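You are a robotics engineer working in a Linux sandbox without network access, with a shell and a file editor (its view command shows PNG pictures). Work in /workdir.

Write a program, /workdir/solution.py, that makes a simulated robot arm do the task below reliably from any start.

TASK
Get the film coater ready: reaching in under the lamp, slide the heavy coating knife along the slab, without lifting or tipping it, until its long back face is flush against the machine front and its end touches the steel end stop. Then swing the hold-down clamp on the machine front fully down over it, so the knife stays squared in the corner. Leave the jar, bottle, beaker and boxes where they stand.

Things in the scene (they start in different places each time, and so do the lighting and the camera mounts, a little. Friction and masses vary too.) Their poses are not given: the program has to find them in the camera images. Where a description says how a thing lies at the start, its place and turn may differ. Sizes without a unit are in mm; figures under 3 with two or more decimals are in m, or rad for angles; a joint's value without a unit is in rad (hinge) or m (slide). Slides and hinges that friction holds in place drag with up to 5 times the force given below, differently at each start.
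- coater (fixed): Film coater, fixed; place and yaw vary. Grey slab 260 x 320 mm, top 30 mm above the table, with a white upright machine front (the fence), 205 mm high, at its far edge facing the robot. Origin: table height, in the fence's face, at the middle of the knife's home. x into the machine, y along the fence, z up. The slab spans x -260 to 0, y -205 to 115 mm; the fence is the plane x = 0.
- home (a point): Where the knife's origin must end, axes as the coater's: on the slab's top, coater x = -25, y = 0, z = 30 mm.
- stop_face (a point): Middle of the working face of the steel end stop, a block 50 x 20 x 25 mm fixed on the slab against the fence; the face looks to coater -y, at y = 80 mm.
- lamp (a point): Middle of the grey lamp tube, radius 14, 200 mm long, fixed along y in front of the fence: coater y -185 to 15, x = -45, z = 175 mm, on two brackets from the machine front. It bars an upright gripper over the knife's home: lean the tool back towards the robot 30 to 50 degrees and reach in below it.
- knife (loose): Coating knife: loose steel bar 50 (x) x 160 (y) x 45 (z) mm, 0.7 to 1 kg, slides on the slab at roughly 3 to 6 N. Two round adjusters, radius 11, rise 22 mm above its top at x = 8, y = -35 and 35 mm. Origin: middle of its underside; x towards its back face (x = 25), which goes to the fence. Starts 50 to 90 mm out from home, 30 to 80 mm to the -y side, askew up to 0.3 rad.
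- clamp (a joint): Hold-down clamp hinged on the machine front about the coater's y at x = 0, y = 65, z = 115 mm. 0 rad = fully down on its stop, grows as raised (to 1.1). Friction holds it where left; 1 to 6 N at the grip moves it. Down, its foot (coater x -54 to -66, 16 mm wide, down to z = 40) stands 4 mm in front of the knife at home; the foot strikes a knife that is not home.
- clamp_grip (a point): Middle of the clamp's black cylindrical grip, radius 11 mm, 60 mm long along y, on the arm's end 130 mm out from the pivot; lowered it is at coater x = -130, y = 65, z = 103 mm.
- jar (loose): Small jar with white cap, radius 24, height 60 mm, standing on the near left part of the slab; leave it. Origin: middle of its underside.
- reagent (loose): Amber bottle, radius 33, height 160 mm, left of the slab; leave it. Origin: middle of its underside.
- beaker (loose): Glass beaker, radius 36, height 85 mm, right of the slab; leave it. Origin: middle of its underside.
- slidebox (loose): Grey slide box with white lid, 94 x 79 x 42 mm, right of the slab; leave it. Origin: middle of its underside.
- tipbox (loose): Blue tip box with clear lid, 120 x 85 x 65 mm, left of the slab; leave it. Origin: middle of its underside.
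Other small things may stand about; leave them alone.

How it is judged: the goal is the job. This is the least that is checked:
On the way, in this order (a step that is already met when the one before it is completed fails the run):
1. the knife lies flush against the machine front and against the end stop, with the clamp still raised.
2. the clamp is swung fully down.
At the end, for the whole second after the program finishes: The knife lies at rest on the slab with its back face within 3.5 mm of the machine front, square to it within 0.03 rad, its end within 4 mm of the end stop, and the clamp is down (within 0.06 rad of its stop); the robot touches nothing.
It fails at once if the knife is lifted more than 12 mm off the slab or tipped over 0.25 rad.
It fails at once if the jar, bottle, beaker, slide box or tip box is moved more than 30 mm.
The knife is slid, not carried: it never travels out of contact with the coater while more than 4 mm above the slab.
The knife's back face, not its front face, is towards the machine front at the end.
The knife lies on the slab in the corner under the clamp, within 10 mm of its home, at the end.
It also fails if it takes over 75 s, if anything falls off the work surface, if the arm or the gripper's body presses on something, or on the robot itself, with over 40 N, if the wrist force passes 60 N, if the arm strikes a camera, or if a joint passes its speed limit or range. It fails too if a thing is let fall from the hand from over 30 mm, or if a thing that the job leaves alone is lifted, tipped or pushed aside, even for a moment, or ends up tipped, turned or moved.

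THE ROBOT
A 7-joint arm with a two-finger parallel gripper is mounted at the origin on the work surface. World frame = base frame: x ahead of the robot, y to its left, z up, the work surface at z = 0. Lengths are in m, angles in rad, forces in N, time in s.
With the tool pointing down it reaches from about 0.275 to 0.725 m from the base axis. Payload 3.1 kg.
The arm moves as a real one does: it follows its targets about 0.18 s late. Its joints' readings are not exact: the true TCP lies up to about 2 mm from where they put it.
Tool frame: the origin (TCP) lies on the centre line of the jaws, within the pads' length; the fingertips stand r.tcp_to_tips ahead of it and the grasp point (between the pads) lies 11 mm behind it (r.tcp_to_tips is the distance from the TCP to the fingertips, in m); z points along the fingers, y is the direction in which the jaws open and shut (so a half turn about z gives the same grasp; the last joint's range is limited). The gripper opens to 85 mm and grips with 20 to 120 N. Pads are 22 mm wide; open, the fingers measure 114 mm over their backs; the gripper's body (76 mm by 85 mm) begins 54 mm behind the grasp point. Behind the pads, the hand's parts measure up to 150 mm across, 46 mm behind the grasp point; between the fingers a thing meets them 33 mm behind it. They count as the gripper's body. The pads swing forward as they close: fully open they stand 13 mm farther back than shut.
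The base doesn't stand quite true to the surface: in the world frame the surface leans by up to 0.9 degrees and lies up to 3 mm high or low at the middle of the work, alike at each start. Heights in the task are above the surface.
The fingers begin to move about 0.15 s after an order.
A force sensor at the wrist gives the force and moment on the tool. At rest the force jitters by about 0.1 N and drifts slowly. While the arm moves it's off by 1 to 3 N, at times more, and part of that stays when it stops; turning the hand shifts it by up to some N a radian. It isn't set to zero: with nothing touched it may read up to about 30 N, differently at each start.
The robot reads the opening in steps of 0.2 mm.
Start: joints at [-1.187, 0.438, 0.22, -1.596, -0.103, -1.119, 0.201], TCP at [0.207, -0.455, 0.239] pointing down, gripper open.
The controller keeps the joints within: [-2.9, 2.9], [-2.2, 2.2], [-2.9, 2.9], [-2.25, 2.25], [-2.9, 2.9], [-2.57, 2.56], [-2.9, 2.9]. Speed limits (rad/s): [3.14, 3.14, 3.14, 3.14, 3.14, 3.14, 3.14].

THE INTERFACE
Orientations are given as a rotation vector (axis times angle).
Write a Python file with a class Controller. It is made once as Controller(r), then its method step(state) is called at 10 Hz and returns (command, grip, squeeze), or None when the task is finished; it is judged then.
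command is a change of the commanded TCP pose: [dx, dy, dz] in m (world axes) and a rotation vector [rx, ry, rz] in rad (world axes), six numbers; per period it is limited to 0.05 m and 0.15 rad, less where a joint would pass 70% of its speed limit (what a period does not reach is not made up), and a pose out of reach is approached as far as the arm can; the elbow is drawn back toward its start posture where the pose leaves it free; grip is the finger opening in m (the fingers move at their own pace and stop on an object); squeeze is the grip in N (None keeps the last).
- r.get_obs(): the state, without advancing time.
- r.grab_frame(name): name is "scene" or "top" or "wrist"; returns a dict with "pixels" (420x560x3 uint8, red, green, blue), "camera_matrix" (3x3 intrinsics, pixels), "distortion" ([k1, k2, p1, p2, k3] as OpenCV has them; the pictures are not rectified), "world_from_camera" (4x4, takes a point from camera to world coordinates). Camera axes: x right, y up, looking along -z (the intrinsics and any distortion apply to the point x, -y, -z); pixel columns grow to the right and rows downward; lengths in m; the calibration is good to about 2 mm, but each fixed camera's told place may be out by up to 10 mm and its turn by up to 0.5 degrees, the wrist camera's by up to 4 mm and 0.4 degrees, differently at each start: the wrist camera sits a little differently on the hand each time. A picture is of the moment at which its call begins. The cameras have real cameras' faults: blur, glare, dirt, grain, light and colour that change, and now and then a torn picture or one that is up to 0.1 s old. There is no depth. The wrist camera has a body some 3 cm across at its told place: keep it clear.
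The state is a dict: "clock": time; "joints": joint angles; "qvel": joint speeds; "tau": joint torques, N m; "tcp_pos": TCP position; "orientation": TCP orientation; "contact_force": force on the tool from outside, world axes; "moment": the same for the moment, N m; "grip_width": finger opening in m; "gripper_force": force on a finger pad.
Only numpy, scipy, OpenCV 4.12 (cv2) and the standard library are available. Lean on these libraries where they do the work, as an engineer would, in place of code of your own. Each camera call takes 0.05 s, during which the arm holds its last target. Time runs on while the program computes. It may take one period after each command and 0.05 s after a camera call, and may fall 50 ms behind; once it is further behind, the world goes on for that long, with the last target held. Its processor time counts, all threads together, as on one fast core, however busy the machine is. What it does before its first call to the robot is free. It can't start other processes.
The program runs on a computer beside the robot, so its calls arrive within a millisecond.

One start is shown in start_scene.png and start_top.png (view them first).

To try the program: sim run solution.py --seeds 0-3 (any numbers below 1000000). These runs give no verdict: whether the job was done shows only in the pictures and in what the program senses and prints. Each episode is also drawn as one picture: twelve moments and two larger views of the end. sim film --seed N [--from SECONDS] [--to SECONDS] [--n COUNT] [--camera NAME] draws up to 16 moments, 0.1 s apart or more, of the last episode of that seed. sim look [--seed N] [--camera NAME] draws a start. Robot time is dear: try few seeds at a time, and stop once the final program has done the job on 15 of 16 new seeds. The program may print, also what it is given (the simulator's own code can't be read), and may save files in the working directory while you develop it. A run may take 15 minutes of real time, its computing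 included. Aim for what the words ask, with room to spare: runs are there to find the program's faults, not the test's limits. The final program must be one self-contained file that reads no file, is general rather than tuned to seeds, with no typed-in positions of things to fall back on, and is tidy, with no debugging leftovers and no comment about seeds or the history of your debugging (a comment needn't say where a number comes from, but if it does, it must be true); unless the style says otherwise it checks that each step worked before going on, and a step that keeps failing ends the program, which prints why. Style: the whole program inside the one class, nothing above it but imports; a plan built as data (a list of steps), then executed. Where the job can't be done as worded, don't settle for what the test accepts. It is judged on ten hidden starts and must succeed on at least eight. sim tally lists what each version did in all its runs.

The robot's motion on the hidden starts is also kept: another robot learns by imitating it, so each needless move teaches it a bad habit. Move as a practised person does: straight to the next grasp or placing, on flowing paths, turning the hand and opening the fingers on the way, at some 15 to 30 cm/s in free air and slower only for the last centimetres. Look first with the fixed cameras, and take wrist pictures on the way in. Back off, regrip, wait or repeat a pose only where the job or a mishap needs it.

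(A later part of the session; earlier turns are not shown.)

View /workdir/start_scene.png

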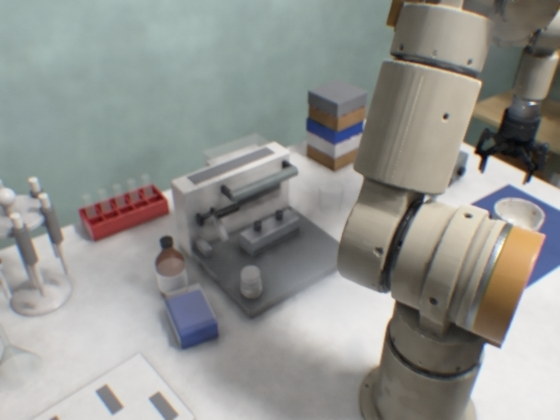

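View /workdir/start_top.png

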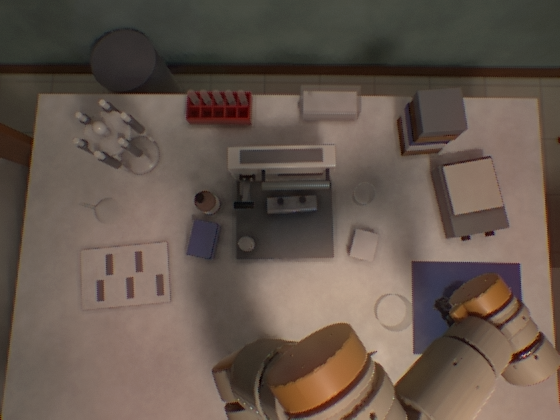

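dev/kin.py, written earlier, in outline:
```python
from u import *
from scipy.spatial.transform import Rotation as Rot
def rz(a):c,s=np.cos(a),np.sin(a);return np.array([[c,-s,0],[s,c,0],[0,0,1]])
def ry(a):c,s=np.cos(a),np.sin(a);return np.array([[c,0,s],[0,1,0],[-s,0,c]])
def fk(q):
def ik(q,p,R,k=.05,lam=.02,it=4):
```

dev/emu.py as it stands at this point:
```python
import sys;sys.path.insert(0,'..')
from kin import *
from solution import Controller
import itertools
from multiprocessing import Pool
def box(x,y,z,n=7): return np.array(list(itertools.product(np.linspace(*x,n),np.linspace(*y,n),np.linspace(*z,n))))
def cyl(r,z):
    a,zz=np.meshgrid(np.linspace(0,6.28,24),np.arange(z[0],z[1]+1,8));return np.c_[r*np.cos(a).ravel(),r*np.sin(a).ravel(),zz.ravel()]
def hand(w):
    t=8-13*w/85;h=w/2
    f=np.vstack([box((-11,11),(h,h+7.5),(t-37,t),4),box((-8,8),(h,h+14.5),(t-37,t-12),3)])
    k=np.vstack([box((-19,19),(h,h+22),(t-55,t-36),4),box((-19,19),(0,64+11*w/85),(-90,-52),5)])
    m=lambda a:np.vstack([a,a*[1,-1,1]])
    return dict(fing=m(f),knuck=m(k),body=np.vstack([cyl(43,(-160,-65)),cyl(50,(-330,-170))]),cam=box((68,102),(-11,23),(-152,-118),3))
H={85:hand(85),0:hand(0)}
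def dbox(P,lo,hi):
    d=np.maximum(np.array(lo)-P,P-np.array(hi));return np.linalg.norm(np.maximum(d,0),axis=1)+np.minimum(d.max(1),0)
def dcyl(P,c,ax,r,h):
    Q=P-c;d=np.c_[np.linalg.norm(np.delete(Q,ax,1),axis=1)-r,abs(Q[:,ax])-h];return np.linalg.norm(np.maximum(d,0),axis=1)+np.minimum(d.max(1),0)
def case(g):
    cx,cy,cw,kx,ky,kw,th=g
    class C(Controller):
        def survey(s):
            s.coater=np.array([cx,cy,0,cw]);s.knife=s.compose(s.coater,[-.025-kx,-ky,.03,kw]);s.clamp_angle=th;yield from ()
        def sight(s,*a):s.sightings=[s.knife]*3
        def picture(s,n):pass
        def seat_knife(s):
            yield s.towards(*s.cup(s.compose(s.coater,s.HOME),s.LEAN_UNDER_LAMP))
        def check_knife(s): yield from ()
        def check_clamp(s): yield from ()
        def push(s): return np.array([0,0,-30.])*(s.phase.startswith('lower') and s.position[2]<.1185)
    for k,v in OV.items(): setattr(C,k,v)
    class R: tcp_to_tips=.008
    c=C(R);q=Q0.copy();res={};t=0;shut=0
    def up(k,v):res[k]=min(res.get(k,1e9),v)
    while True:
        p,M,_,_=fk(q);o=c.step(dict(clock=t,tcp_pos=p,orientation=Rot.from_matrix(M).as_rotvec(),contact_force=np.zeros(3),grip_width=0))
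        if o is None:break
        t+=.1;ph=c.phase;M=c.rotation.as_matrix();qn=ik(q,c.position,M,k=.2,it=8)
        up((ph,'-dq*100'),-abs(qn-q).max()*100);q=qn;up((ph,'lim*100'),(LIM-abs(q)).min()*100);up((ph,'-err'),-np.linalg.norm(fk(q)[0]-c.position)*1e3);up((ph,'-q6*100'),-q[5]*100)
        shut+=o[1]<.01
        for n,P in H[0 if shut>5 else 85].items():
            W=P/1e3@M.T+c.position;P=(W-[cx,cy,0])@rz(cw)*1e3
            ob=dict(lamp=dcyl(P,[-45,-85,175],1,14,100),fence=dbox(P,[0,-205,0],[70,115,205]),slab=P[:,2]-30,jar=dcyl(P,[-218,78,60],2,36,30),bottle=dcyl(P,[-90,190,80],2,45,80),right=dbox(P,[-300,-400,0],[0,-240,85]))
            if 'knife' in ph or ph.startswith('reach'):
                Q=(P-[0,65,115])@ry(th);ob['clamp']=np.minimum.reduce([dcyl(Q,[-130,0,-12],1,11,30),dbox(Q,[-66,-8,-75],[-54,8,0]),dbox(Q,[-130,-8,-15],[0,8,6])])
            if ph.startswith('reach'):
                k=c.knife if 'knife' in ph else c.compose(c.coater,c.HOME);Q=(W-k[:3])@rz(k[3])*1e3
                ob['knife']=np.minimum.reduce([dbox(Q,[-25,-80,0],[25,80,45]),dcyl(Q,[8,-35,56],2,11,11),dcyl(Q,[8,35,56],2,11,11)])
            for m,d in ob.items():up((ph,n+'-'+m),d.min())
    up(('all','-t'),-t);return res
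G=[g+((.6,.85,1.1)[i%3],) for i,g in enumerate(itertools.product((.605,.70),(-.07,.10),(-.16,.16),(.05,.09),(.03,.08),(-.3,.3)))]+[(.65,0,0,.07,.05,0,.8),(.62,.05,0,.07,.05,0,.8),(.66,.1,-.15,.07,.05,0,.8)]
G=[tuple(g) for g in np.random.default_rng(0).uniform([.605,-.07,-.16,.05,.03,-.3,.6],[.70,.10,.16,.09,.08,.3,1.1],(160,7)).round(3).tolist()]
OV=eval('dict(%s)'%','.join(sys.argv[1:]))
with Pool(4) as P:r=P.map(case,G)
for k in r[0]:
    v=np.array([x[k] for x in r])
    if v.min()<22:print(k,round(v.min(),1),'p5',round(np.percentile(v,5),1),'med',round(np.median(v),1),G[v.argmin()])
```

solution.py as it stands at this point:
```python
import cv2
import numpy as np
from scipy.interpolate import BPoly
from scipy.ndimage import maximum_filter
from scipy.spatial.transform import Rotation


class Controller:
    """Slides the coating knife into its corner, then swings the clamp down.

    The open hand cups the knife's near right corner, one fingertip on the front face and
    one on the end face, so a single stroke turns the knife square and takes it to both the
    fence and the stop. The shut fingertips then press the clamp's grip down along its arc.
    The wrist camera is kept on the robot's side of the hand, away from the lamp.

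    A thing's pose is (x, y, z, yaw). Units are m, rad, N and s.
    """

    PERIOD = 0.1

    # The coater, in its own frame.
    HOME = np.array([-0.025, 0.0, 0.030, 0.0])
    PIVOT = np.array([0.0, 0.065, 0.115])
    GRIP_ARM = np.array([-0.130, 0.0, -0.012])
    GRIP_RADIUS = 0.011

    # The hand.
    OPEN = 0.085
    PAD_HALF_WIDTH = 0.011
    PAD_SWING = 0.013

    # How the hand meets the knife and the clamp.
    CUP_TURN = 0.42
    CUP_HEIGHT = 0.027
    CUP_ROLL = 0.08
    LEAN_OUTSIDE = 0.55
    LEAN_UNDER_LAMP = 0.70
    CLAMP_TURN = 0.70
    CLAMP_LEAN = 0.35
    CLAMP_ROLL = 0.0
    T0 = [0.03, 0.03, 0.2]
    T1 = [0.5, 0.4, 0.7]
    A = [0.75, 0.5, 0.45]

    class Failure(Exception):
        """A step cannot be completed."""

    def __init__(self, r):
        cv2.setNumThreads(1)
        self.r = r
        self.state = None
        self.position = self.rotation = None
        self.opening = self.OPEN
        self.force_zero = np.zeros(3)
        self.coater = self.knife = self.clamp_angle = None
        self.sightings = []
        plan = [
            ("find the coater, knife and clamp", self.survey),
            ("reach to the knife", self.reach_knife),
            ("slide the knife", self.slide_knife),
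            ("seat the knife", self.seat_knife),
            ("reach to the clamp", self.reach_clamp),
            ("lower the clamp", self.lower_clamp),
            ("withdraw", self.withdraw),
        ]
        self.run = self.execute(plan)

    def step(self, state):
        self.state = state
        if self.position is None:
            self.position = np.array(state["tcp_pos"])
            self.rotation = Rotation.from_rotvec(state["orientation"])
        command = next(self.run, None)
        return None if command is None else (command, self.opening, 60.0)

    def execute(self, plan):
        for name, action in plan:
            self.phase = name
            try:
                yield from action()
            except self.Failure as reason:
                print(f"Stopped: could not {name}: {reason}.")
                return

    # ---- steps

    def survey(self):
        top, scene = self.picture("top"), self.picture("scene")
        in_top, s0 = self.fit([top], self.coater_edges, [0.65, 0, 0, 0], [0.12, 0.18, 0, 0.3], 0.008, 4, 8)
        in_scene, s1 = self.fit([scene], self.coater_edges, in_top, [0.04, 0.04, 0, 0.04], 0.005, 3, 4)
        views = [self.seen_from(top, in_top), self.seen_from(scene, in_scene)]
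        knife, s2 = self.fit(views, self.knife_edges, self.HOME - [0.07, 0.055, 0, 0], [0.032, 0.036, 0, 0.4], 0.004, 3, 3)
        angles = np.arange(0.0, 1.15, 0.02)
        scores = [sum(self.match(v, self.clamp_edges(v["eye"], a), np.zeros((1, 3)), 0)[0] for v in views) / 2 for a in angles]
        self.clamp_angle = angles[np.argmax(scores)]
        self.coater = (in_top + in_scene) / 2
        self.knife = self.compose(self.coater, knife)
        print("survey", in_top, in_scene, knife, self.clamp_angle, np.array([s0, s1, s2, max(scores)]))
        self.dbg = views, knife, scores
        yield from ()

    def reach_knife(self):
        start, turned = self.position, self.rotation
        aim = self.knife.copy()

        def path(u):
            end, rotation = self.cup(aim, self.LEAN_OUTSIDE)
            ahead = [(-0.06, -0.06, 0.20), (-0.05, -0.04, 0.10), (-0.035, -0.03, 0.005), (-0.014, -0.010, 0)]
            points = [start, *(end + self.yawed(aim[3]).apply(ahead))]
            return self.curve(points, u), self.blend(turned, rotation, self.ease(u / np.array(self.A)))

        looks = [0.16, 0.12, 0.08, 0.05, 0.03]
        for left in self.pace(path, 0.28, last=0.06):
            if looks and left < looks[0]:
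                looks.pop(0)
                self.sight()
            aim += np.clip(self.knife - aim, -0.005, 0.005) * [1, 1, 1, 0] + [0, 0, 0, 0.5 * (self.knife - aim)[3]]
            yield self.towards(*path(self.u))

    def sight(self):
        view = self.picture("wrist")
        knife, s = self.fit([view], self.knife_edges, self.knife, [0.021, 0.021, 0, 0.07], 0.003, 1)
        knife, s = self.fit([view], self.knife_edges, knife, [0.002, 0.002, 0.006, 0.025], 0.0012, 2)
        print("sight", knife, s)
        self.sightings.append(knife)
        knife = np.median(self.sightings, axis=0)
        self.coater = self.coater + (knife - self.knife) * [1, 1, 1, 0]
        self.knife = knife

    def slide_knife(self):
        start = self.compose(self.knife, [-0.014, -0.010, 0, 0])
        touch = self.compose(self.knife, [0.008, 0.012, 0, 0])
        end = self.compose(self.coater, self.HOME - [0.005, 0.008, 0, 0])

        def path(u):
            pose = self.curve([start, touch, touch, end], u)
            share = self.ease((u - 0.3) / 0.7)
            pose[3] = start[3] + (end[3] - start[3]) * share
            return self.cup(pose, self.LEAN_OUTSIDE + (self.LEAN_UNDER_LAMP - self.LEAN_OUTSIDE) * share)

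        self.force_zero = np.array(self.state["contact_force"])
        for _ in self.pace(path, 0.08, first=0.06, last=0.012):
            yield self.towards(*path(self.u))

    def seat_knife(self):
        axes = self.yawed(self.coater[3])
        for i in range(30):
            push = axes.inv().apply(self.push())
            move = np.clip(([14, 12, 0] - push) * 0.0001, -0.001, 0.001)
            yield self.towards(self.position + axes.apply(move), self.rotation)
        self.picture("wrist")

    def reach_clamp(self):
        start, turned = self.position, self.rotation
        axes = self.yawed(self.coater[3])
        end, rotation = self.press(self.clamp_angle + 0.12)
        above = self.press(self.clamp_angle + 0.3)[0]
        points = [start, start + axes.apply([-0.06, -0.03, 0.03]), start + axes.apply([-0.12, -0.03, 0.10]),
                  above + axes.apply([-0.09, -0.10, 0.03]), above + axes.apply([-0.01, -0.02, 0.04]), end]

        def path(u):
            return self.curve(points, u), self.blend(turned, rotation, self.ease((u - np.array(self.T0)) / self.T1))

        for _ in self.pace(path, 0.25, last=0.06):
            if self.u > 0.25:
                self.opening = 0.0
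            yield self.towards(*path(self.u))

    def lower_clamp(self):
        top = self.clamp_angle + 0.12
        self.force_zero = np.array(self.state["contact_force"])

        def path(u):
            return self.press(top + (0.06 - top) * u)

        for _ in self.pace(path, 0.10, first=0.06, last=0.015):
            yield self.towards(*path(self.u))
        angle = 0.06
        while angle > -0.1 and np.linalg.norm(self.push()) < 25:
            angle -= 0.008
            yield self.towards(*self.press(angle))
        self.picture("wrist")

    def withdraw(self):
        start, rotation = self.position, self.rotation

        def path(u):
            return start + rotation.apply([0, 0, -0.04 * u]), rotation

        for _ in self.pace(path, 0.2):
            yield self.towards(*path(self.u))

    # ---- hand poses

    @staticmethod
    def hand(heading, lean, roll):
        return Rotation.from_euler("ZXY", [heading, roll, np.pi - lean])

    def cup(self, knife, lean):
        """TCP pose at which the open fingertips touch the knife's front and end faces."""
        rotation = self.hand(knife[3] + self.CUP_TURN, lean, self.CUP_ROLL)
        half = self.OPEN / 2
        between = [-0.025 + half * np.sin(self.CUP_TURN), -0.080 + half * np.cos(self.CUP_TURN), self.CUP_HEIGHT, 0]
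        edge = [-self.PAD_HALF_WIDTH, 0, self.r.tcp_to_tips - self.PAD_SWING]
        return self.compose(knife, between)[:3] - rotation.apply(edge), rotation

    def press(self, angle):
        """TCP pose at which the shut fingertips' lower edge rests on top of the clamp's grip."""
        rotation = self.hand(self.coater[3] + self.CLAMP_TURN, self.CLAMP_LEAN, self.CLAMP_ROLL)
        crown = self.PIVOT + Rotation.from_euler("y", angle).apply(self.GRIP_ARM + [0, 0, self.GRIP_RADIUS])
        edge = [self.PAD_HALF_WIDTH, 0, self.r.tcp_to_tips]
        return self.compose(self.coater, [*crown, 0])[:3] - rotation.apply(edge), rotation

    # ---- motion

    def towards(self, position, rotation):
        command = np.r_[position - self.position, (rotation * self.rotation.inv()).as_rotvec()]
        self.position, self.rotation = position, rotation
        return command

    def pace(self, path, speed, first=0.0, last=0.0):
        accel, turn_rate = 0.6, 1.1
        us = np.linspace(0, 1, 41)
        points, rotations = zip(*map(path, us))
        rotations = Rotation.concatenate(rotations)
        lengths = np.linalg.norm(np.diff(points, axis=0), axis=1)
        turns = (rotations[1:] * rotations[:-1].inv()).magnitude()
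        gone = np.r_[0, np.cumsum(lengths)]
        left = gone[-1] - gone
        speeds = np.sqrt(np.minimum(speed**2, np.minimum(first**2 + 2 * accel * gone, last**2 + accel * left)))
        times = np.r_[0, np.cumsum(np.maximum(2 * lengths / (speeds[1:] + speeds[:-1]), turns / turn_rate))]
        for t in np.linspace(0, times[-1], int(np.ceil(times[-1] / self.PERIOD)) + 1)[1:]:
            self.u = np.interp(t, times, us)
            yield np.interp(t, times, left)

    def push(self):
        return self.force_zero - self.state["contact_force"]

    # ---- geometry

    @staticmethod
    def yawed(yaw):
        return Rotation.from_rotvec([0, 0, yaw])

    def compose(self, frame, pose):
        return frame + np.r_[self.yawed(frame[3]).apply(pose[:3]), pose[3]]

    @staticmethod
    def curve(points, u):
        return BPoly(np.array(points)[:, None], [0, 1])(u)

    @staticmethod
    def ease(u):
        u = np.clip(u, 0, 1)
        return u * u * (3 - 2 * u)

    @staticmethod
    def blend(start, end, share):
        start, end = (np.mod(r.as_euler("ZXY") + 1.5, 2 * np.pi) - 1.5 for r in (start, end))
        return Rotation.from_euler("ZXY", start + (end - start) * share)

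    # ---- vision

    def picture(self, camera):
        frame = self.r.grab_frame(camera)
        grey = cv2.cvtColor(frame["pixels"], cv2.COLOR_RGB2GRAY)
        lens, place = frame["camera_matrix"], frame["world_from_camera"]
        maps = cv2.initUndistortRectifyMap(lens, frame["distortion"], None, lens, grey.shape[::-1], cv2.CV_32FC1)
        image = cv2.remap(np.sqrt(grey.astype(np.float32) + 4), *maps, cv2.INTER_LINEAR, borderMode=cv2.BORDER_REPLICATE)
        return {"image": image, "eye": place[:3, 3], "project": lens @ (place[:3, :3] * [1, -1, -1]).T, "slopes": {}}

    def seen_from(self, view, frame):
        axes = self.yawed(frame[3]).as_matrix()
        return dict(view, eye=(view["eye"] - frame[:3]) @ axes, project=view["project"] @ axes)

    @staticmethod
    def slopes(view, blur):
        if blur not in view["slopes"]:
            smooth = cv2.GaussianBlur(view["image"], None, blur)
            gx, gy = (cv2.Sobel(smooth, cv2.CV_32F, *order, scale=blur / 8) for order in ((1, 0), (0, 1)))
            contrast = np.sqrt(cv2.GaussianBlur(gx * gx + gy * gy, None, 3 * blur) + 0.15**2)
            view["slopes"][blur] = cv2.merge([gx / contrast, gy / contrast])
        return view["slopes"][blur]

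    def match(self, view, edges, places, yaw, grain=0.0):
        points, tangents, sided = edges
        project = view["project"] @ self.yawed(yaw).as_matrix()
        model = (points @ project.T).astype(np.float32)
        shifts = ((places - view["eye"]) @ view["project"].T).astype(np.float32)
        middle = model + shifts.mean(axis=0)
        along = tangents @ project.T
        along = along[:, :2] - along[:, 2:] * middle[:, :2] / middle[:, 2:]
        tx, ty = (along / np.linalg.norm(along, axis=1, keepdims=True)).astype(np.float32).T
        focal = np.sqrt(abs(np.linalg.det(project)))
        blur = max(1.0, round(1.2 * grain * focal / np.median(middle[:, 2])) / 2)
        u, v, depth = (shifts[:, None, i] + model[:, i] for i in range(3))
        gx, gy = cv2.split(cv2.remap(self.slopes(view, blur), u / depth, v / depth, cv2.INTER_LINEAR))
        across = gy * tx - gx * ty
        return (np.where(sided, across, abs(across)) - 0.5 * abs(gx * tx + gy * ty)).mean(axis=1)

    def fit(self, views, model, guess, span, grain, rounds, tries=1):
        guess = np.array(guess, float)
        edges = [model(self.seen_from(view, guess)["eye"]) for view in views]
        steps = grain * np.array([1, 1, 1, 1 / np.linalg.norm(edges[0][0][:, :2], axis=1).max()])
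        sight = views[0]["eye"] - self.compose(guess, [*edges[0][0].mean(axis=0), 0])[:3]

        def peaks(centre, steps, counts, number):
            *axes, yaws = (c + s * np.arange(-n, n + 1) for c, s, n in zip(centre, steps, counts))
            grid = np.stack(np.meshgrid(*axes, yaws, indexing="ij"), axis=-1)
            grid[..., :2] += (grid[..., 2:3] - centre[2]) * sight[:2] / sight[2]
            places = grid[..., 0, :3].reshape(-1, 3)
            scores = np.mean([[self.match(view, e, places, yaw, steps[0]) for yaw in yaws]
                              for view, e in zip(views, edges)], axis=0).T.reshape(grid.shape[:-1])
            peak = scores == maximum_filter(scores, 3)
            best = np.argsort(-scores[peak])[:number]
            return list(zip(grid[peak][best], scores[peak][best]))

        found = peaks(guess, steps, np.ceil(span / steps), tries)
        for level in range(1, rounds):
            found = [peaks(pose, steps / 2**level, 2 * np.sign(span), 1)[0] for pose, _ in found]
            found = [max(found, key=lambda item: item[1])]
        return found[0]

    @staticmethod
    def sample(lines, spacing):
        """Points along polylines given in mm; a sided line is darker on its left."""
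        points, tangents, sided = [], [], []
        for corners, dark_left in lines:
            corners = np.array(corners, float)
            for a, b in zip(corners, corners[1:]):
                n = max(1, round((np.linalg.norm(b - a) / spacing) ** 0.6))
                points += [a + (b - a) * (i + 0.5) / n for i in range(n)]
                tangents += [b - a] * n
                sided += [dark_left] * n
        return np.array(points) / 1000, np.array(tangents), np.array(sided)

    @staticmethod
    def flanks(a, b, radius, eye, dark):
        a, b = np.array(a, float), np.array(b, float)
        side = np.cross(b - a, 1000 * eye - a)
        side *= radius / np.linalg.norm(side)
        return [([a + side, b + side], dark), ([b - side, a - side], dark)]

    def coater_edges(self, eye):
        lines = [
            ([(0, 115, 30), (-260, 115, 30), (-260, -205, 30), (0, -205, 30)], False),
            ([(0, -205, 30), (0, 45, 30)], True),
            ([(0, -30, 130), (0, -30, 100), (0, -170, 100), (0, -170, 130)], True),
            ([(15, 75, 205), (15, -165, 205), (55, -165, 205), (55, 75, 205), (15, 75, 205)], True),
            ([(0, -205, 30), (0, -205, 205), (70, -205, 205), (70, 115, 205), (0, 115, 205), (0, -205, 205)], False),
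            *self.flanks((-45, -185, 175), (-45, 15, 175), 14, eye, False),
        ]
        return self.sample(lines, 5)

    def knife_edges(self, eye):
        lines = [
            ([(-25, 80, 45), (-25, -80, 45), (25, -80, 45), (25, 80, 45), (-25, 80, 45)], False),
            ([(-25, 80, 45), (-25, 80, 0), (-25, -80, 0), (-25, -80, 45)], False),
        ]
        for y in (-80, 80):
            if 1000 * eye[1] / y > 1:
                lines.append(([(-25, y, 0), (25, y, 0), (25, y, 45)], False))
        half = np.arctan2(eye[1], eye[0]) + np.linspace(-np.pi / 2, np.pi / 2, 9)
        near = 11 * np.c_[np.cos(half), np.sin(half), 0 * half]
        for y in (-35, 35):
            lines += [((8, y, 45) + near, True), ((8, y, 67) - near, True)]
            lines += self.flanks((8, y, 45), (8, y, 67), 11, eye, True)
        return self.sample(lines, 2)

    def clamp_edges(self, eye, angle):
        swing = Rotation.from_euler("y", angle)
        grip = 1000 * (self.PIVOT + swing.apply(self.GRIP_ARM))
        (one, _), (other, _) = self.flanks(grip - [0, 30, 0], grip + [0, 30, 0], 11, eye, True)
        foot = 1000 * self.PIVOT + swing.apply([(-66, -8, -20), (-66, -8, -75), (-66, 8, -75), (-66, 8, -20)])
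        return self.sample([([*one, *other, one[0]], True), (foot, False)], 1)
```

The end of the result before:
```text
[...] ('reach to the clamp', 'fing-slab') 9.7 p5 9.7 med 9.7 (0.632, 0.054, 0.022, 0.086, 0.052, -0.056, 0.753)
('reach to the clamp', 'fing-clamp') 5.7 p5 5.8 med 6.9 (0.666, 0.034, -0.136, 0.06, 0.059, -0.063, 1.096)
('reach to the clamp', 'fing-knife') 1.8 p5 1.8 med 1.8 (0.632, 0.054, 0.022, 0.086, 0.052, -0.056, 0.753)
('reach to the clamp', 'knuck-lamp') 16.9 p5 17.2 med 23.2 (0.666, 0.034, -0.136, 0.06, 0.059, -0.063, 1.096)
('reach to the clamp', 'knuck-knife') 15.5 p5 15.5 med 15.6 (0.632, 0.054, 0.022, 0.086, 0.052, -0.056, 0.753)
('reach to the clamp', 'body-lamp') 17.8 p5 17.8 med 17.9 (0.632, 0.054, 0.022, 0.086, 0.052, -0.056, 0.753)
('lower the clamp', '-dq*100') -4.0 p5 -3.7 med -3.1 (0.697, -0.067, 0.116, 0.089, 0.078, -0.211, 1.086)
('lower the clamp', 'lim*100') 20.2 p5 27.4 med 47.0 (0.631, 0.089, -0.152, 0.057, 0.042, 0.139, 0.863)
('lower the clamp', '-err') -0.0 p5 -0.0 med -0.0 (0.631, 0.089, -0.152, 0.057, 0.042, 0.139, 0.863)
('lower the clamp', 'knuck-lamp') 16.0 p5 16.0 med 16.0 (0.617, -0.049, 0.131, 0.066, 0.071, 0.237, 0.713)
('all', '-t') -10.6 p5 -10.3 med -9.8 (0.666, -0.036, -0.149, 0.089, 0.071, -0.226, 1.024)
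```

```bash
cd /workdir; python3 - <<'E'
s=open('solution.py').read()
s=s.replace("CUP_ROLL = 0.08","CUP_ROLL = 0.10").replace("LEAN_OUTSIDE = 0.55","LEAN_OUTSIDE = 0.60").replace("LAMP = 0.70","LAMP = 0.71").replace("CLAMP_ROLL = 0.0","CLAMP_ROLL = 0.2").replace("CUP_HEIGHT = 0.027","CUP_HEIGHT = 0.029")
a=s.index("        for t in np.linspace(0, times");b=s.index("    def push(")
s=s[:a]+'''        t = 0.0
        while t < times[-1]:
            bend = abs(self.state["joints"][5] + 0.25 * self.state["qvel"][5])
            t += self.PERIOD * np.clip(bend / 0.45, 0.45, 1)
            self.u = np.interp(t, times, us)
            yield np.interp(t, times, left)

'''+s[b:]
open('solution.py','w').write(s)
e=open('dev/emu.py').read()
e=e.replace("grip_width=0)","grip_width=0,joints=q,qvel=q*0)")
open('dev/emu.py','w').write(e)
E
cat > dev/wrap.txt <<'E'


import pickle as _p
_Base = Controller
class _R:
    def __init__(s, r): s.r = r; s.tcp_to_tips = r.tcp_to_tips; s.d = {'fr': []}
    def get_obs(s): return s.r.get_obs()
    def grab_frame(s, n):
        st = s.r.get_obs(); f = s.r.grab_frame(n)
        if n == 'wrist' or n in s.d: s.d['fr'].append(dict(f, st=st, cam=n))
        else: s.d[n] = f
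        return f
class Controller(_Base):
    def __init__(s, r):
        np.set_printoptions(precision=4, suppress=True, linewidth=200)
        super().__init__(_R(r)); s.log = []
    def step(s, st):
        o = super().step(st)
        g = s.run.gi_yieldfrom
        s.log.append((st, s.position.copy(), s.rotation.as_rotvec(), g.__name__ if g else 'end', np.copy(s.coater), np.copy(s.knife)))
        if o is None:
            d = s.r.d; d['log'] = s.log
            d['end'] = {n: s.r.r.grab_frame(n) for n in ('top', 'scene', 'wrist')}
            name = 'dev/d/r%05d.pkl' % (abs(s.log[0][0]['contact_force'][0]) * 1e5 % 1e5)
            _p.dump(d, open(name, 'wb')); print('LOG', name)
        return o
E
cat > dev/go.sh <<'E'
cd /workdir; cat solution.py dev/wrap.txt > dev/trial.py; sim run dev/trial.py --seeds $1 | tee dev/out.txt | grep -v LOG
awk '/^seed [0-9]+:/{s=$2;sub(":","",s)} /LOG/{system("mv "$2" dev/d/s"s".pkl")}' dev/out.txt
E
cat > dev/lg.py <<'E'
from kin import *
import sys
d=pickle.load(open(f'd/s{sys.argv[1]}.pkl','rb'));f0=d['log'][0][0]['contact_force']
for st,p,R,ph,c,k in d['log']:
    if len(sys.argv)>2 and not any(a in ph for a in sys.argv[2:]):continue
    M=rz(c[3]);print('%.2f'%st['clock'],ph[:9],((p-c[:3])@M*1e3).round(1),((st['tcp_pos']-c[:3])@M*1e3).round(1),((f0-st['contact_force'])@M).round(1),st['joints'][3:].round(2),round(st['grip_width']*1e3,1))
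E
sh dev/go.sh 0; cd dev; python3 lg.py 0
```

```text
seed 0: ran (16.54 s, 0.24 s of it while the program computed)
  peaks (forces smoothed over 0.04 s; joint_speed as a share of its limit): {'wrist_N': 42.5, 'joint_speed': 0.36}
  printed:
    survey [ 0.682  -0.064   0.     -0.1579] [ 0.6633 -0.0703  0.     -0.1501] [-0.082  -0.036   0.03    0.1551] 0.9 [0.8806 0.7959 0.9159 0.6664]
    sight [ 0.5992 -0.0809  0.0294 -0.0347] 0.45258597
    sight [ 0.5964 -0.0814  0.0264 -0.049 ] 0.80259603
    sight [ 0.5897 -0.081   0.0291  0.0011] 0.8492918
    sight [ 0.5971 -0.0821  0.0249 -0.0347] 0.815828
    sight [ 0.5893 -0.0821  0.0302  0.044 ] 0.6806806
seed 0 drawn, picture: /workdir/pics/film_6_0.png
1 run
0.00 reach_kni [-394.1 -443.5  237.7] [-401.3 -451.8  237.4] [0. 0. 0.] [-1.6  -0.1  -1.12  0.2 ] 85.4
0.44 reach_kni [-387.  -435.3  237.9] [-401.4 -451.8  237.4] [0.2 0.3 0.1] [-1.6  -0.1  -1.12  0.2 ] 85.4
0.54 reach_kni [-380.1 -427.2  238. ] [-398.5 -450.2  238.8] [0.8 0.9 0.5] [-1.6  -0.1  -1.12  0.21] 85.1
0.64 reach_kni [-369.2 -414.7  238.2] [-392.2 -443.5  239.9] [ 0.7 -0.4 -0.3] [-1.61 -0.1  -1.12  0.23] 85.1
0.74 reach_kni [-353.2 -396.1  238.1] [-385.2 -435.7  240.1] [1.2 0.6 0.2] [-1.61 -0.1  -1.12  0.26] 85.1
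0.84 reach_kni [-335.  -374.8  237.4] [-375.6 -425.9  240.2] [ 0.8  0.8 -0. ] [-1.62 -0.1  -1.12  0.29] 85.1
0.94 reach_kni [-316.7 -353.6  236.2] [-361.4 -412.6  240.3] [0.7 1.5 0.5] [-1.62 -0.1  -1.12  0.34] 85.1
1.04 reach_kni [-298.6 -332.3  234.4] [-346.4 -393.1  239.9] [ 0.2 -0.2 -0. ] [-1.62 -0.1  -1.14  0.4 ] 85.1
1.14 reach_kni [-280.6 -311.1  231.7] [-329.4 -372.1  240.9] [ 0.2 -0.6 -0.6] [-1.61 -0.1  -1.16  0.47] 85.1
1.24 reach_kni [-262.7 -289.9  228.1] [-310.9 -351.4  239.9] [ 0.9 -0.5  0. ] [-1.59 -0.09 -1.2   0.55] 85.1
1.34 reach_kni [-245.  -268.9  223.4] [-292.7 -330.2  237.6] [ 0.7 -0.5  1. ] [-1.55 -0.08 -1.24  0.63] 85.1
1.44 reach_kni [-227.8 -248.4  217.5] [-274.5 -309.   234.4] [-0.1  0.8  0. ] [-1.51 -0.06 -1.29  0.72] 85.1
1.54 reach_kni [-213.2 -230.9  211.2] [-256.5 -287.8  230.1] [ 0.4 -0.8 -0.2] [-1.45 -0.04 -1.34  0.81] 85.1
1.64 reach_kni [-200.4 -215.5  204.4] [-238.9 -267.   224.5] [-0.7 -0.3 -1.5] [-1.39 -0.   -1.38  0.9 ] 85.1
1.74 reach_kni [-189.1 -201.8  197.1] [-222.9 -247.8  218. ] [-0.6 -0.5 -0.3] [-1.35  0.04 -1.41  0.99] 85.1
1.84 reach_kni [-179.  -189.4  189.3] [-208.7 -229.7  211. ] [-0.4  0.5  0.1] [-1.31  0.09 -1.43  1.08] 85.1
1.94 reach_kni [-169.7 -178.1  180.8] [-197.3 -211.3  204.3] [-0.9 -0.7 -0.2] [-1.3   0.14 -1.43  1.15] 85.1
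2.04 reach_kni [-170.6 -172.9  171.7] [-196.7 -209.6  198. ] [-1.3  0.2  0.2] [-1.3   0.2  -1.4   1.21] 85.1
2.19 reach_kni [-159.5 -158.1  161.6] [-182.2 -192.3  188.2] [0.5 0.3 0.2] [-1.33  0.27 -1.34  1.29] 85.1
2.29 reach_kni [-149.8 -148.4  150.8] [-172.9 -181.8  180.2] [-1.5 -0.4 -1.6] [-1.37  0.33 -1.27  1.34] 85.1
2.39 reach_kni [-143.5 -139.8  139.1] [-163.8 -169.7  169.9] [0.6 1.6 0.8] [-1.43  0.39 -1.18  1.39] 85.1
2.54 reach_kni [-137.4 -131.8  125.8] [-151.3 -152.1  157.5] [ 0.8  0.2 -0.6] [-1.51  0.46 -1.04  1.46] 85.1
2.64 reach_kni [-130.7 -123.8  109.7] [-142.1 -145.7  147.2] [-0.5  0.9 -0.3] [-1.56  0.52 -0.95  1.49] 85.1
2.79 reach_kni [-124.3 -116.2   91.7] [-136.1 -133.5  131.3] [ 0.1 -0.4  0.4] [-1.65  0.6  -0.81  1.54] 85.1
2.89 reach_kni [-118.9 -110.    76. ] [-129.9 -128.8  122.2] [-0.5  1.8 -0.8] [-1.7   0.65 -0.71  1.56] 85.1
3.04 reach_kni [-114.5 -104.8   64. ] [-123.  -119.1  104.3] [ 0.4 -0.6 -0.9] [-1.76  0.73 -0.58  1.58] 85.1
3.19 reach_kni [-110.1  -99.7   55.1] [-117.9 -114.9   86.5] [0.1 0.4 0. ] [-1.78  0.76 -0.5   1.59] 85.1
3.29 reach_kni [-105.9  -94.9   50.1] [-114.2 -111.8   76.9] [-0.1  0.8  0. ] [-1.78  0.77 -0.47  1.59] 85.1
3.39 reach_kni [-103.3  -91.7   48.7] [-110.9 -106.9   66.6] [-0.1  1.  -0.3] [-1.78  0.78 -0.45  1.58] 85.1
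3.49 slide_kni [-99.3 -86.6  48.7] [-109.2 -100.7   57.4] [-0.3  0.1  0.5] [-1.78  0.78 -0.43  1.58] 85.1
3.59 slide_kni [-95.  -81.3  48.7] [-106.7  -95.7   52.5] [0.3 0.3 0.5] [-1.78  0.78 -0.41  1.59] 85.1
3.69 slide_kni [-90.5 -76.3  48.7] [-101.7  -92.2   51.6] [-0.3  1.  -0. ] [-1.77  0.77 -0.4   1.61] 85.1
3.79 slide_kni [-85.6 -71.6  48.7] [-97.1 -88.   51.2] [ 2.8  5.2 -2.3] [-1.77  0.76 -0.4   1.62] 85.1
3.89 slide_kni [-80.7 -67.3  48.6] [-92.7 -82.9  51.1] [ 1.2  1.8 -0.5] [-1.76  0.76 -0.39  1.64] 85.1
3.99 slide_kni [-75.8 -64.   48.4] [-87.5 -77.5  51. ] [ 1.6  1.  -1.6] [-1.76  0.76 -0.38  1.65] 85.1
4.09 slide_kni [-71.9 -61.8  48.3] [-79.2 -72.4  51.9] [-1.2  3.2  1.7] [-1.76  0.77 -0.35  1.65] 85.1
4.19 slide_kni [-68.4 -60.1  48.3] [-74.4 -65.5  51.9] [ 1.1  2.  -1.5] [-1.78  0.8  -0.31  1.63] 85.1
4.29 slide_kni [-65.1 -58.6  48.2] [-70.8 -62.9  51.5] [ 2.   1.3 -2.2] [-1.8   0.84 -0.28  1.6 ] 85.1
4.39 slide_kni [-61.8 -57.2  48.2] [-67.1 -61.2  51.4] [ 2.3  1.3 -2.2] [-1.81  0.86 -0.24  1.58] 85.1
4.49 slide_kni [-58.5 -55.9  48.1] [-63.8 -59.8  51.3] [ 1.5  1.  -2. ] [-1.83  0.88 -0.22  1.57] 85.1
4.59 slide_kni [-55.1 -54.6  48.1] [-61.6 -59.1  50.7] [ 2.1  1.1 -2.4] [-1.83  0.9  -0.2   1.56] 85.1
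4.69 slide_kni [-51.8 -53.4  48.1] [-59.  -58.7  50.3] [ 2.5  1.3 -2.6] [-1.84  0.9  -0.18  1.55] 85.1
4.79 slide_kni [-48.8 -52.3  48.1] [-55.9 -58.1  50.2] [ 2.2  1.4 -2.4] [-1.84  0.91 -0.16  1.55] 85.1
4.89 slide_kni [-46.5 -51.5  48.1] [-53.3 -57.   49.9] [ 1.4  1.8 -1.9] [-1.84  0.91 -0.15  1.55] 85.1
4.99 slide_kni [-45.  -51.   48.1] [-52.  -55.4  49.1] [ 1.   1.3 -1.5] [-1.84  0.91 -0.15  1.56] 85.1
5.09 slide_kni [-43.8 -50.6  48.1] [-50.1 -55.8  48.8] [ 2.5 -0.4 -1.8] [-1.84  0.9  -0.14  1.57] 85.1
5.19 slide_kni [-42.8 -50.3  48.1] [-46.5 -57.1  49.3] [ 1.4  1.6 -0.1] [-1.83  0.89 -0.14  1.59] 85.1
5.29 seat_knif [-41.8 -49.3  48.1] [-44.6 -56.1  49.5] [2.7 2.7 0.4] [-1.83  0.88 -0.14  1.6 ] 85.1
5.39 seat_knif [-41.3 -48.7  48.5] [-44.1 -55.4  49.1] [ 9.5  5.5 -3.7] [-1.83  0.87 -0.14  1.61] 85.1
5.49 seat_knif [-41.4 -48.2  49.4] [-43.8 -54.5  48.9] [14.4  7.5 -8. ] [-1.83  0.86 -0.14  1.62] 85.1
5.59 seat_knif [-42.  -47.9  50.4] [-43.6 -54.   48.8] [ 19.4   9.1 -11. ] [-1.83  0.85 -0.14  1.63] 85.1
5.69 seat_knif [-43.  -47.8  51.4] [-43.4 -53.6  48.8] [ 24.4  10.8 -13.3] [-1.83  0.85 -0.13  1.63] 85.1
5.79 seat_knif [-44.  -47.8  52.4] [-43.3 -53.2  48.8] [ 27.9  12.8 -15.3] [-1.83  0.84 -0.13  1.64] 85.1
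5.89 seat_knif [-44.6 -47.6  53.4] [-43.5 -50.8  48.7] [ 20.1   9.8 -10.9] [-1.83  0.83 -0.13  1.65] 85.1
5.99 seat_knif [-44.6 -47.3  53.3] [-43.7 -49.4  49.3] [13.   9.   1.1] [-1.84  0.83 -0.12  1.66] 85.1
6.09 seat_knif [-44.  -46.9  52.6] [-44.  -49.3  50. ] [7.8 7.8 7.8] [-1.84  0.82 -0.12  1.66] 85.1
6.19 seat_knif [-43.4 -46.5  51.9] [-44.1 -49.2  50.5] [7.5 8.1 7.9] [-1.85  0.81 -0.12  1.67] 85.1
6.29 seat_knif [-42.9 -46.2  51.3] [-44.  -49.2  50.4] [9.5 9.3 6.1] [-1.85  0.81 -0.11  1.68] 85.1
6.39 seat_knif [-42.8 -46.   50.8] [-43.8 -49.2  50.3] [12.3 10.3  5.6] [-1.85  0.8  -0.11  1.68] 85.1
6.49 seat_knif [-43.  -45.9  50.4] [-43.7 -49.2  50.1] [15.4 11.1  4.8] [-1.85  0.79 -0.11  1.69] 85.1
6.59 seat_knif [-43.4 -45.9  50.1] [-43.6 -49.2  50. ] [18.  11.9  3. ] [-1.85  0.78 -0.1   1.7 ] 85.1
6.69 seat_knif [-43.9 -45.9  50. ] [-43.6 -49.2  49.9] [18.7 12.2  2.2] [-1.86  0.78 -0.1   1.7 ] 85.1
6.79 seat_knif [-44.4 -45.9  49.8] [-43.6 -49.2  49.8] [18.1 12.2  1.8] [-1.86  0.77 -0.1   1.71] 85.1
6.89 seat_knif [-44.7 -45.9  49.8] [-43.6 -49.2  49.8] [16.8 12.1  1.2] [-1.86  0.76 -0.09  1.72] 85.1
6.99 seat_knif [-44.8 -45.8  49.7] [-43.7 -49.2  49.7] [15.3 11.7  0.8] [-1.87  0.76 -0.09  1.72] 85.1
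7.09 seat_knif [-44.9 -45.8  49.8] [-43.7 -49.1  49.7] [14.5 11.6  0.1] [-1.87  0.75 -0.08  1.73] 85.1
7.19 seat_knif [-44.9 -45.7  49.9] [-43.7 -49.1  49.7] [13.7 11.7 -1. ] [-1.87  0.74 -0.08  1.74] 85.1
7.29 seat_knif [-44.9 -45.7  50.2] [-43.7 -49.1  49.6] [13.6 11.8 -2. ] [-1.87  0.74 -0.08  1.74] 85.1
7.39 seat_knif [-44.9 -45.7  50.6] [-43.7 -49.1  49.6] [13.6 12.3 -3.6] [-1.88  0.73 -0.07  1.75] 85.1
7.49 seat_knif [-44.9 -45.8  51.2] [-43.7 -49.1  49.5] [13.7 12.7 -4.9] [-1.88  0.72 -0.07  1.76] 85.1
7.59 seat_knif [-44.9 -45.9  51.8] [-43.7 -49.1  49.5] [13.5 13.1 -6.2] [-1.88  0.71 -0.07  1.77] 85.1
7.69 seat_knif [-44.8 -46.   52.5] [-43.8 -49.   49.4] [12.6 13.  -6.1] [-1.88  0.71 -0.07  1.78] 85.1
7.79 seat_knif [-44.4 -45.9  52.4] [-43.9 -49.1  49.7] [ 9.5 12.   0.9] [-1.88  0.7  -0.07  1.78] 85.1
7.89 seat_knif [-43.7 -45.9  51.9] [-44.  -49.1  50. ] [ 7.1 11.3  5.9] [-1.89  0.69 -0.07  1.79] 85.1
7.99 seat_knif [-43.1 -45.8  51.3] [-43.9 -49.   50.1] [ 7.8 11.5  6.6] [-1.89  0.68 -0.07  1.8 ] 85.1
8.09 seat_knif [-42.8 -45.7  50.8] [-43.8 -49.1  50. ] [10.3 11.2  5.3] [-1.89  0.68 -0.06  1.81] 85.1
8.19 seat_knif [-42.7 -45.6  50.5] [-43.7 -49.1  49.9] [13.1 11.1  4.1] [-1.89  0.67 -0.06  1.81] 85.1
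8.29 reach_cla [-44.7 -46.6  51.4] [-43.6 -49.1  49.9] [15.7 11.5  3.1] [-1.89  0.66 -0.06  1.82] 85.1
8.44 reach_cla [-46.6 -47.5  52.5] [-43.5 -49.1  49.8] [18.3 13.7  0.8] [-1.89  0.65 -0.06  1.83] 85.1
8.54 reach_cla [-48.5 -48.4  53.5] [-43.7 -49.1  49.8] [12.1 11.7  1.7] [-1.9   0.65 -0.06  1.84] 85.1
8.64 reach_cla [-50.7 -49.4  54.7] [-44.1 -49.   50.2] [2.9 7.8 6.5] [-1.9   0.64 -0.05  1.84] 85.1
8.74 reach_cla [-55.3 -51.4  57.5] [-44.9 -48.9  51.7] [-0.6  5.5  5.4] [-1.91  0.64 -0.05  1.85] 85.1
8.84 reach_cla [-60.5 -53.5  60.9] [-46.6 -49.2  53.4] [-1.6  4.7  4.6] [-1.92  0.64 -0.05  1.85] 85.1
8.94 reach_cla [-66.6 -55.7  65.3] [-50.6 -50.2  56.3] [-0.9  2.7  1.5] [-1.93  0.63 -0.05  1.85] 85.1
9.04 reach_cla [-73.4 -57.9  70.8] [-55.6 -51.8  60.3] [-0.1  0.4 -0.4] [-1.95  0.63 -0.05  1.85] 85.1
9.14 reach_cla [-80.8 -60.   77.7] [-60.2 -56.6  64.6] [-0.7  0.7 -0.4] [-1.97  0.63 -0.05  1.85] 85.1
9.24 reach_cla [-88.2 -61.6  85.7] [-66.8 -59.5  69.6] [-0.2  0.5  0.2] [-1.99  0.62 -0.06  1.85] 85.1
9.34 reach_cla [-95.1 -62.6  94.5] [-74.1 -61.5  75.6] [-0.6  0.4  0.1] [-2.    0.62 -0.08  1.85] 85.1
9.44 reach_cla [-101.3  -62.9  103.9] [-81.4 -63.5  82.8] [ 0.1  0.4 -0.7] [-2.02  0.62 -0.11  1.84] 85.1
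9.54 reach_cla [-108.2  -62.4  116.7] [-88.4 -65.2  90.9] [-0.4  0.6  0.6] [-2.02  0.61 -0.15  1.84] 85.1
9.64 reach_cla [-115.   -60.1  134.2] [-95.4 -66.   99.7] [-2.   1.5 -0.5] [-2.03  0.61 -0.2   1.84] 85.1
9.74 reach_cla [-120.1  -54.4  158. ] [-105.4  -63.1  109.2] [0.5 0.6 0.8] [-2.02  0.59 -0.27  1.84] 79.5
9.84 reach_cla [-121.1  -46.   181.5] [-111.9  -60.8  124. ] [-0.  -0.9 -0.1] [-2.    0.57 -0.36  1.87] 65.9
9.94 reach_cla [-118.2  -35.   203.7] [-117.   -61.7  142.9] [0.7 1.1 1.2] [-1.96  0.53 -0.47  1.91] 51.2
10.04 reach_cla [-111.8  -21.7  223.8] [-119.3  -55.7  165.1] [0.2 0.4 0.4] [-1.91  0.47 -0.58  1.99] 35.7
10.14 reach_cla [-102.3   -6.2  240.9] [-118.9  -46.5  187.4] [-0.1  0.3  0.7] [-1.85  0.41 -0.68  2.07] 19.7
10.24 reach_cla [-90.9  10.6 253.1] [-115.5  -34.9  208.5] [ 1.6  0.1 -0.7] [-1.79  0.34 -0.76  2.18] 4.2
10.34 reach_cla [-79.6  27.  259.3] [-108.9  -20.9  227.4] [0.2 1.2 0.1] [-1.72  0.27 -0.84  2.29] 0.0
10.44 reach_cla [-70.   41.9 259.4] [-99.4  -5.6 243.9] [ 0.9 -0.3  0.2] [-1.64  0.2  -0.92  2.4 ] 0.0
10.54 reach_cla [-63.5  54.1 254.4] [-87.6  10.6 257.1] [-1.4  0.  -1.4] [-1.57  0.14 -0.98  2.49] 0.0
10.64 reach_cla [-60.9  62.4 246.6] [-77.5  24.4 261.5] [-1.3  1.7 -0.9] [-1.51  0.09 -1.03  2.57] 0.0
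10.74 reach_cla [-61.1  66.9 239.3] [-69.4  38.7 260.3] [-1.2  0.9 -1. ] [-1.47  0.05 -1.05  2.61] 0.0
10.84 reach_cla [-61.6  68.2 236.3] [-65.6  50.6 255.1] [-0.8  0.1  0. ] [-1.45  0.03 -1.05  2.64] 0.0
10.94 lower_cla [-68.8  68.2 231.5] [-64.4  56.9 247.4] [-0.8  0.5  0.5] [-1.45  0.03 -1.04  2.65] 0.0
11.04 lower_cla [-76.7  68.2 225.4] [-62.7  60.9 241.8] [-0.3  0.2  0.5] [-1.45  0.02 -1.03  2.66] 0.0
11.14 lower_cla [-84.   68.2 218.6] [-61.7  61.6 239. ] [-0.7  1.2 -1.8] [-1.46  0.03 -1.01  2.65] 0.0
11.24 lower_cla [-90.9  68.2 211.3] [-70.8  63.8 228.8] [ 0.2 -0.1  1.1] [-1.49  0.04 -0.98  2.64] 0.0
11.34 lower_cla [-97.1  68.2 203.5] [-78.5  64.4 222.3] [-0.   0.4  0.3] [-1.52  0.06 -0.96  2.63] 0.0
11.44 lower_cla [-102.8   68.2  195.3] [-82.4  64.5 218.9] [-3.5  2.3 -7.8] [-1.54  0.07 -0.93  2.62] -0.0
11.54 lower_cla [-107.8   68.2  186.6] [-89.   64.6 212. ] [-2.7  2.3 -7.6] [-1.57  0.08 -0.9   2.6 ] -0.0
11.64 lower_cla [-112.1   68.2  177.6] [-95.3  64.7 203.9] [-2.6  2.1 -8.5] [-1.6   0.1  -0.88  2.59] -0.0
11.74 lower_cla [-115.7   68.2  168.3] [-100.7   64.7  196.4] [-2.6  2.4 -7.7] [-1.62  0.11 -0.85  2.58] -0.0
11.84 lower_cla [-118.6   68.2  158.7] [-104.8   64.7  189.8] [-1.6  1.5 -7.7] [-1.65  0.12 -0.82  2.56] -0.0
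11.94 lower_cla [-120.7   68.2  149. ] [-108.3   64.8  181.9] [-2.6  0.9 -7.4] [-1.66  0.12 -0.8   2.55] -0.0
12.04 lower_cla [-121.9   68.2  140.7] [-111.7   64.8  172.5] [-2.2  0.9 -7. ] [-1.68  0.13 -0.77  2.54] -0.0
12.14 lower_cla [-122.4   68.2  135.4] [-114.1   64.8  162.9] [-3.3  0.7 -6.5] [-1.7   0.13 -0.75  2.53] -0.0
12.24 lower_cla [-122.6   68.2  132.9] [-116.5   64.8  153.8] [-1.4  0.6 -7.5] [-1.71  0.14 -0.73  2.52] -0.0
12.34 lower_cla [-122.6   68.2  131.8] [-117.9   64.7  146.6] [-1.   0.7 -7.6] [-1.71  0.14 -0.71  2.51] -0.0
12.44 lower_cla [-122.7   68.2  130.8] [-118.6   64.7  142. ] [-0.3  0.8 -7.7] [-1.72  0.14 -0.7   2.51] -0.0
12.54 lower_cla [-122.7   68.2  129.7] [-118.9   64.7  139.5] [-0.4  0.9 -7.7] [-1.72  0.15 -0.69  2.5 ] -0.0
12.64 lower_cla [-122.7   68.2  128.7] [-119.1   64.7  137.9] [-0.6  0.9 -7.8] [-1.72  0.15 -0.69  2.5 ] -0.0
12.74 lower_cla [-122.7   68.2  127.7] [-119.2   64.7  136.5] [-1.6  0.9 -7.8] [-1.72  0.15 -0.69  2.5 ] -0.0
12.84 lower_cla [-122.8   68.2  126.6] [-119.4   64.7  135.3] [-2.7  0.7 -7.7] [-1.72  0.15 -0.69  2.49] -0.0
12.94 lower_cla [-122.8   68.2  125.6] [-119.5   64.7  134.1] [-4.   0.7 -7.5] [-1.72  0.16 -0.68  2.49] 0.0
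13.04 lower_cla [-122.7   68.2  124.5] [-119.7   64.7  132.9] [-5.3  0.6 -7.7] [-1.72  0.16 -0.68  2.49] 0.0
13.14 lower_cla [-122.7   68.2  123.5] [-119.8   64.7  131.7] [-6.5  0.6 -7.7] [-1.72  0.16 -0.68  2.48] 0.0
13.24 lower_cla [-122.7   68.2  122.5] [-119.8   64.7  130.6] [-6.1  0.5 -7.6] [-1.72  0.16 -0.68  2.48] 0.0
13.34 lower_cla [-122.7   68.2  121.4] [-119.8   64.7  129.6] [-5.9  0.6 -7.7] [-1.72  0.16 -0.68  2.48] 0.0
13.44 lower_cla [-122.6   68.2  120.4] [-119.8   64.7  128.6] [-5.5  0.4 -7.8] [-1.71  0.17 -0.68  2.48] 0.0
13.54 lower_cla [-122.6   68.2  119.3] [-119.8   64.7  127.5] [-5.4  0.4 -7.7] [-1.71  0.17 -0.67  2.47] 0.0
13.64 lower_cla [-122.5   68.2  118.3] [-119.8   64.7  126.5] [-5.5  0.7 -7.6] [-1.71  0.17 -0.67  2.47] 0.0
13.74 lower_cla [-122.5   68.2  117.3] [-119.8   64.7  125.4] [-5.5  0.6 -7.9] [-1.71  0.17 -0.67  2.47] 0.0
13.84 lower_cla [-122.4   68.2  116.2] [-119.8   64.7  124.4] [-5.4  0.8 -7.9] [-1.71  0.17 -0.67  2.47] 0.0
13.94 lower_cla [-122.3   68.2  115.2] [-119.7   64.7  123.3] [-5.1  0.7 -8. ] [-1.71  0.17 -0.67  2.46] 0.0
14.04 lower_cla [-122.2   68.2  114.2] [-119.7   64.7  122.3] [-5.1  0.4 -8.1] [-1.71  0.18 -0.67  2.46] 0.0
14.14 lower_cla [-122.1   68.2  113.1] [-119.5   64.7  121.3] [ -4.2   1.1 -12.4] [-1.71  0.18 -0.66  2.46] 0.0
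14.24 lower_cla [-122.    68.2  112.1] [-119.3   64.7  121. ] [ -0.6   2.2 -22.3] [-1.71  0.18 -0.66  2.46] -0.0
14.34 withdraw [-122.4   67.1  114.9] [-119.2   64.6  120.6] [  3.2   3.2 -32.1] [-1.71  0.18 -0.66  2.46] -0.0
14.49 withdraw [-123.7   63.8  123.1] [-119.    64.6  120.3] [  7.2   4.  -42.7] [-1.7   0.18 -0.66  2.45] -0.0
14.59 withdraw [-125.3   59.7  133.6] [-119.    64.6  120.4] [  7.3   3.1 -40.3] [-1.7   0.18 -0.66  2.45] -0.0
14.69 withdraw [-126.5   56.6  141.4] [-119.8   64.7  121.5] [-7.1  0.5 -7.2] [-1.7   0.19 -0.67  2.45] -0.0
14.79 withdraw [-127.3   54.6  146.5] [-125.8   63.9  126.3] [-0.7 -0.1  0.1] [-1.71  0.19 -0.69  2.45] 0.0
14.89 withdraw [-127.6   53.8  148.5] [-126.4   59.5  135.4] [-0.2  0.8  0.2] [-1.7   0.2  -0.71  2.44] 0.0
14.99 withdraw [-127.7   53.6  148.9] [-125.7   55.   143.4] [-0.2  0.7 -0.5] [-1.7   0.2  -0.73  2.44] 0.0
15.09 end [-127.7   53.6  148.9] [-126.    52.6  147.7] [ 0.1  0.4 -0.5] [-1.69  0.2  -0.74  2.44] 0.0
```

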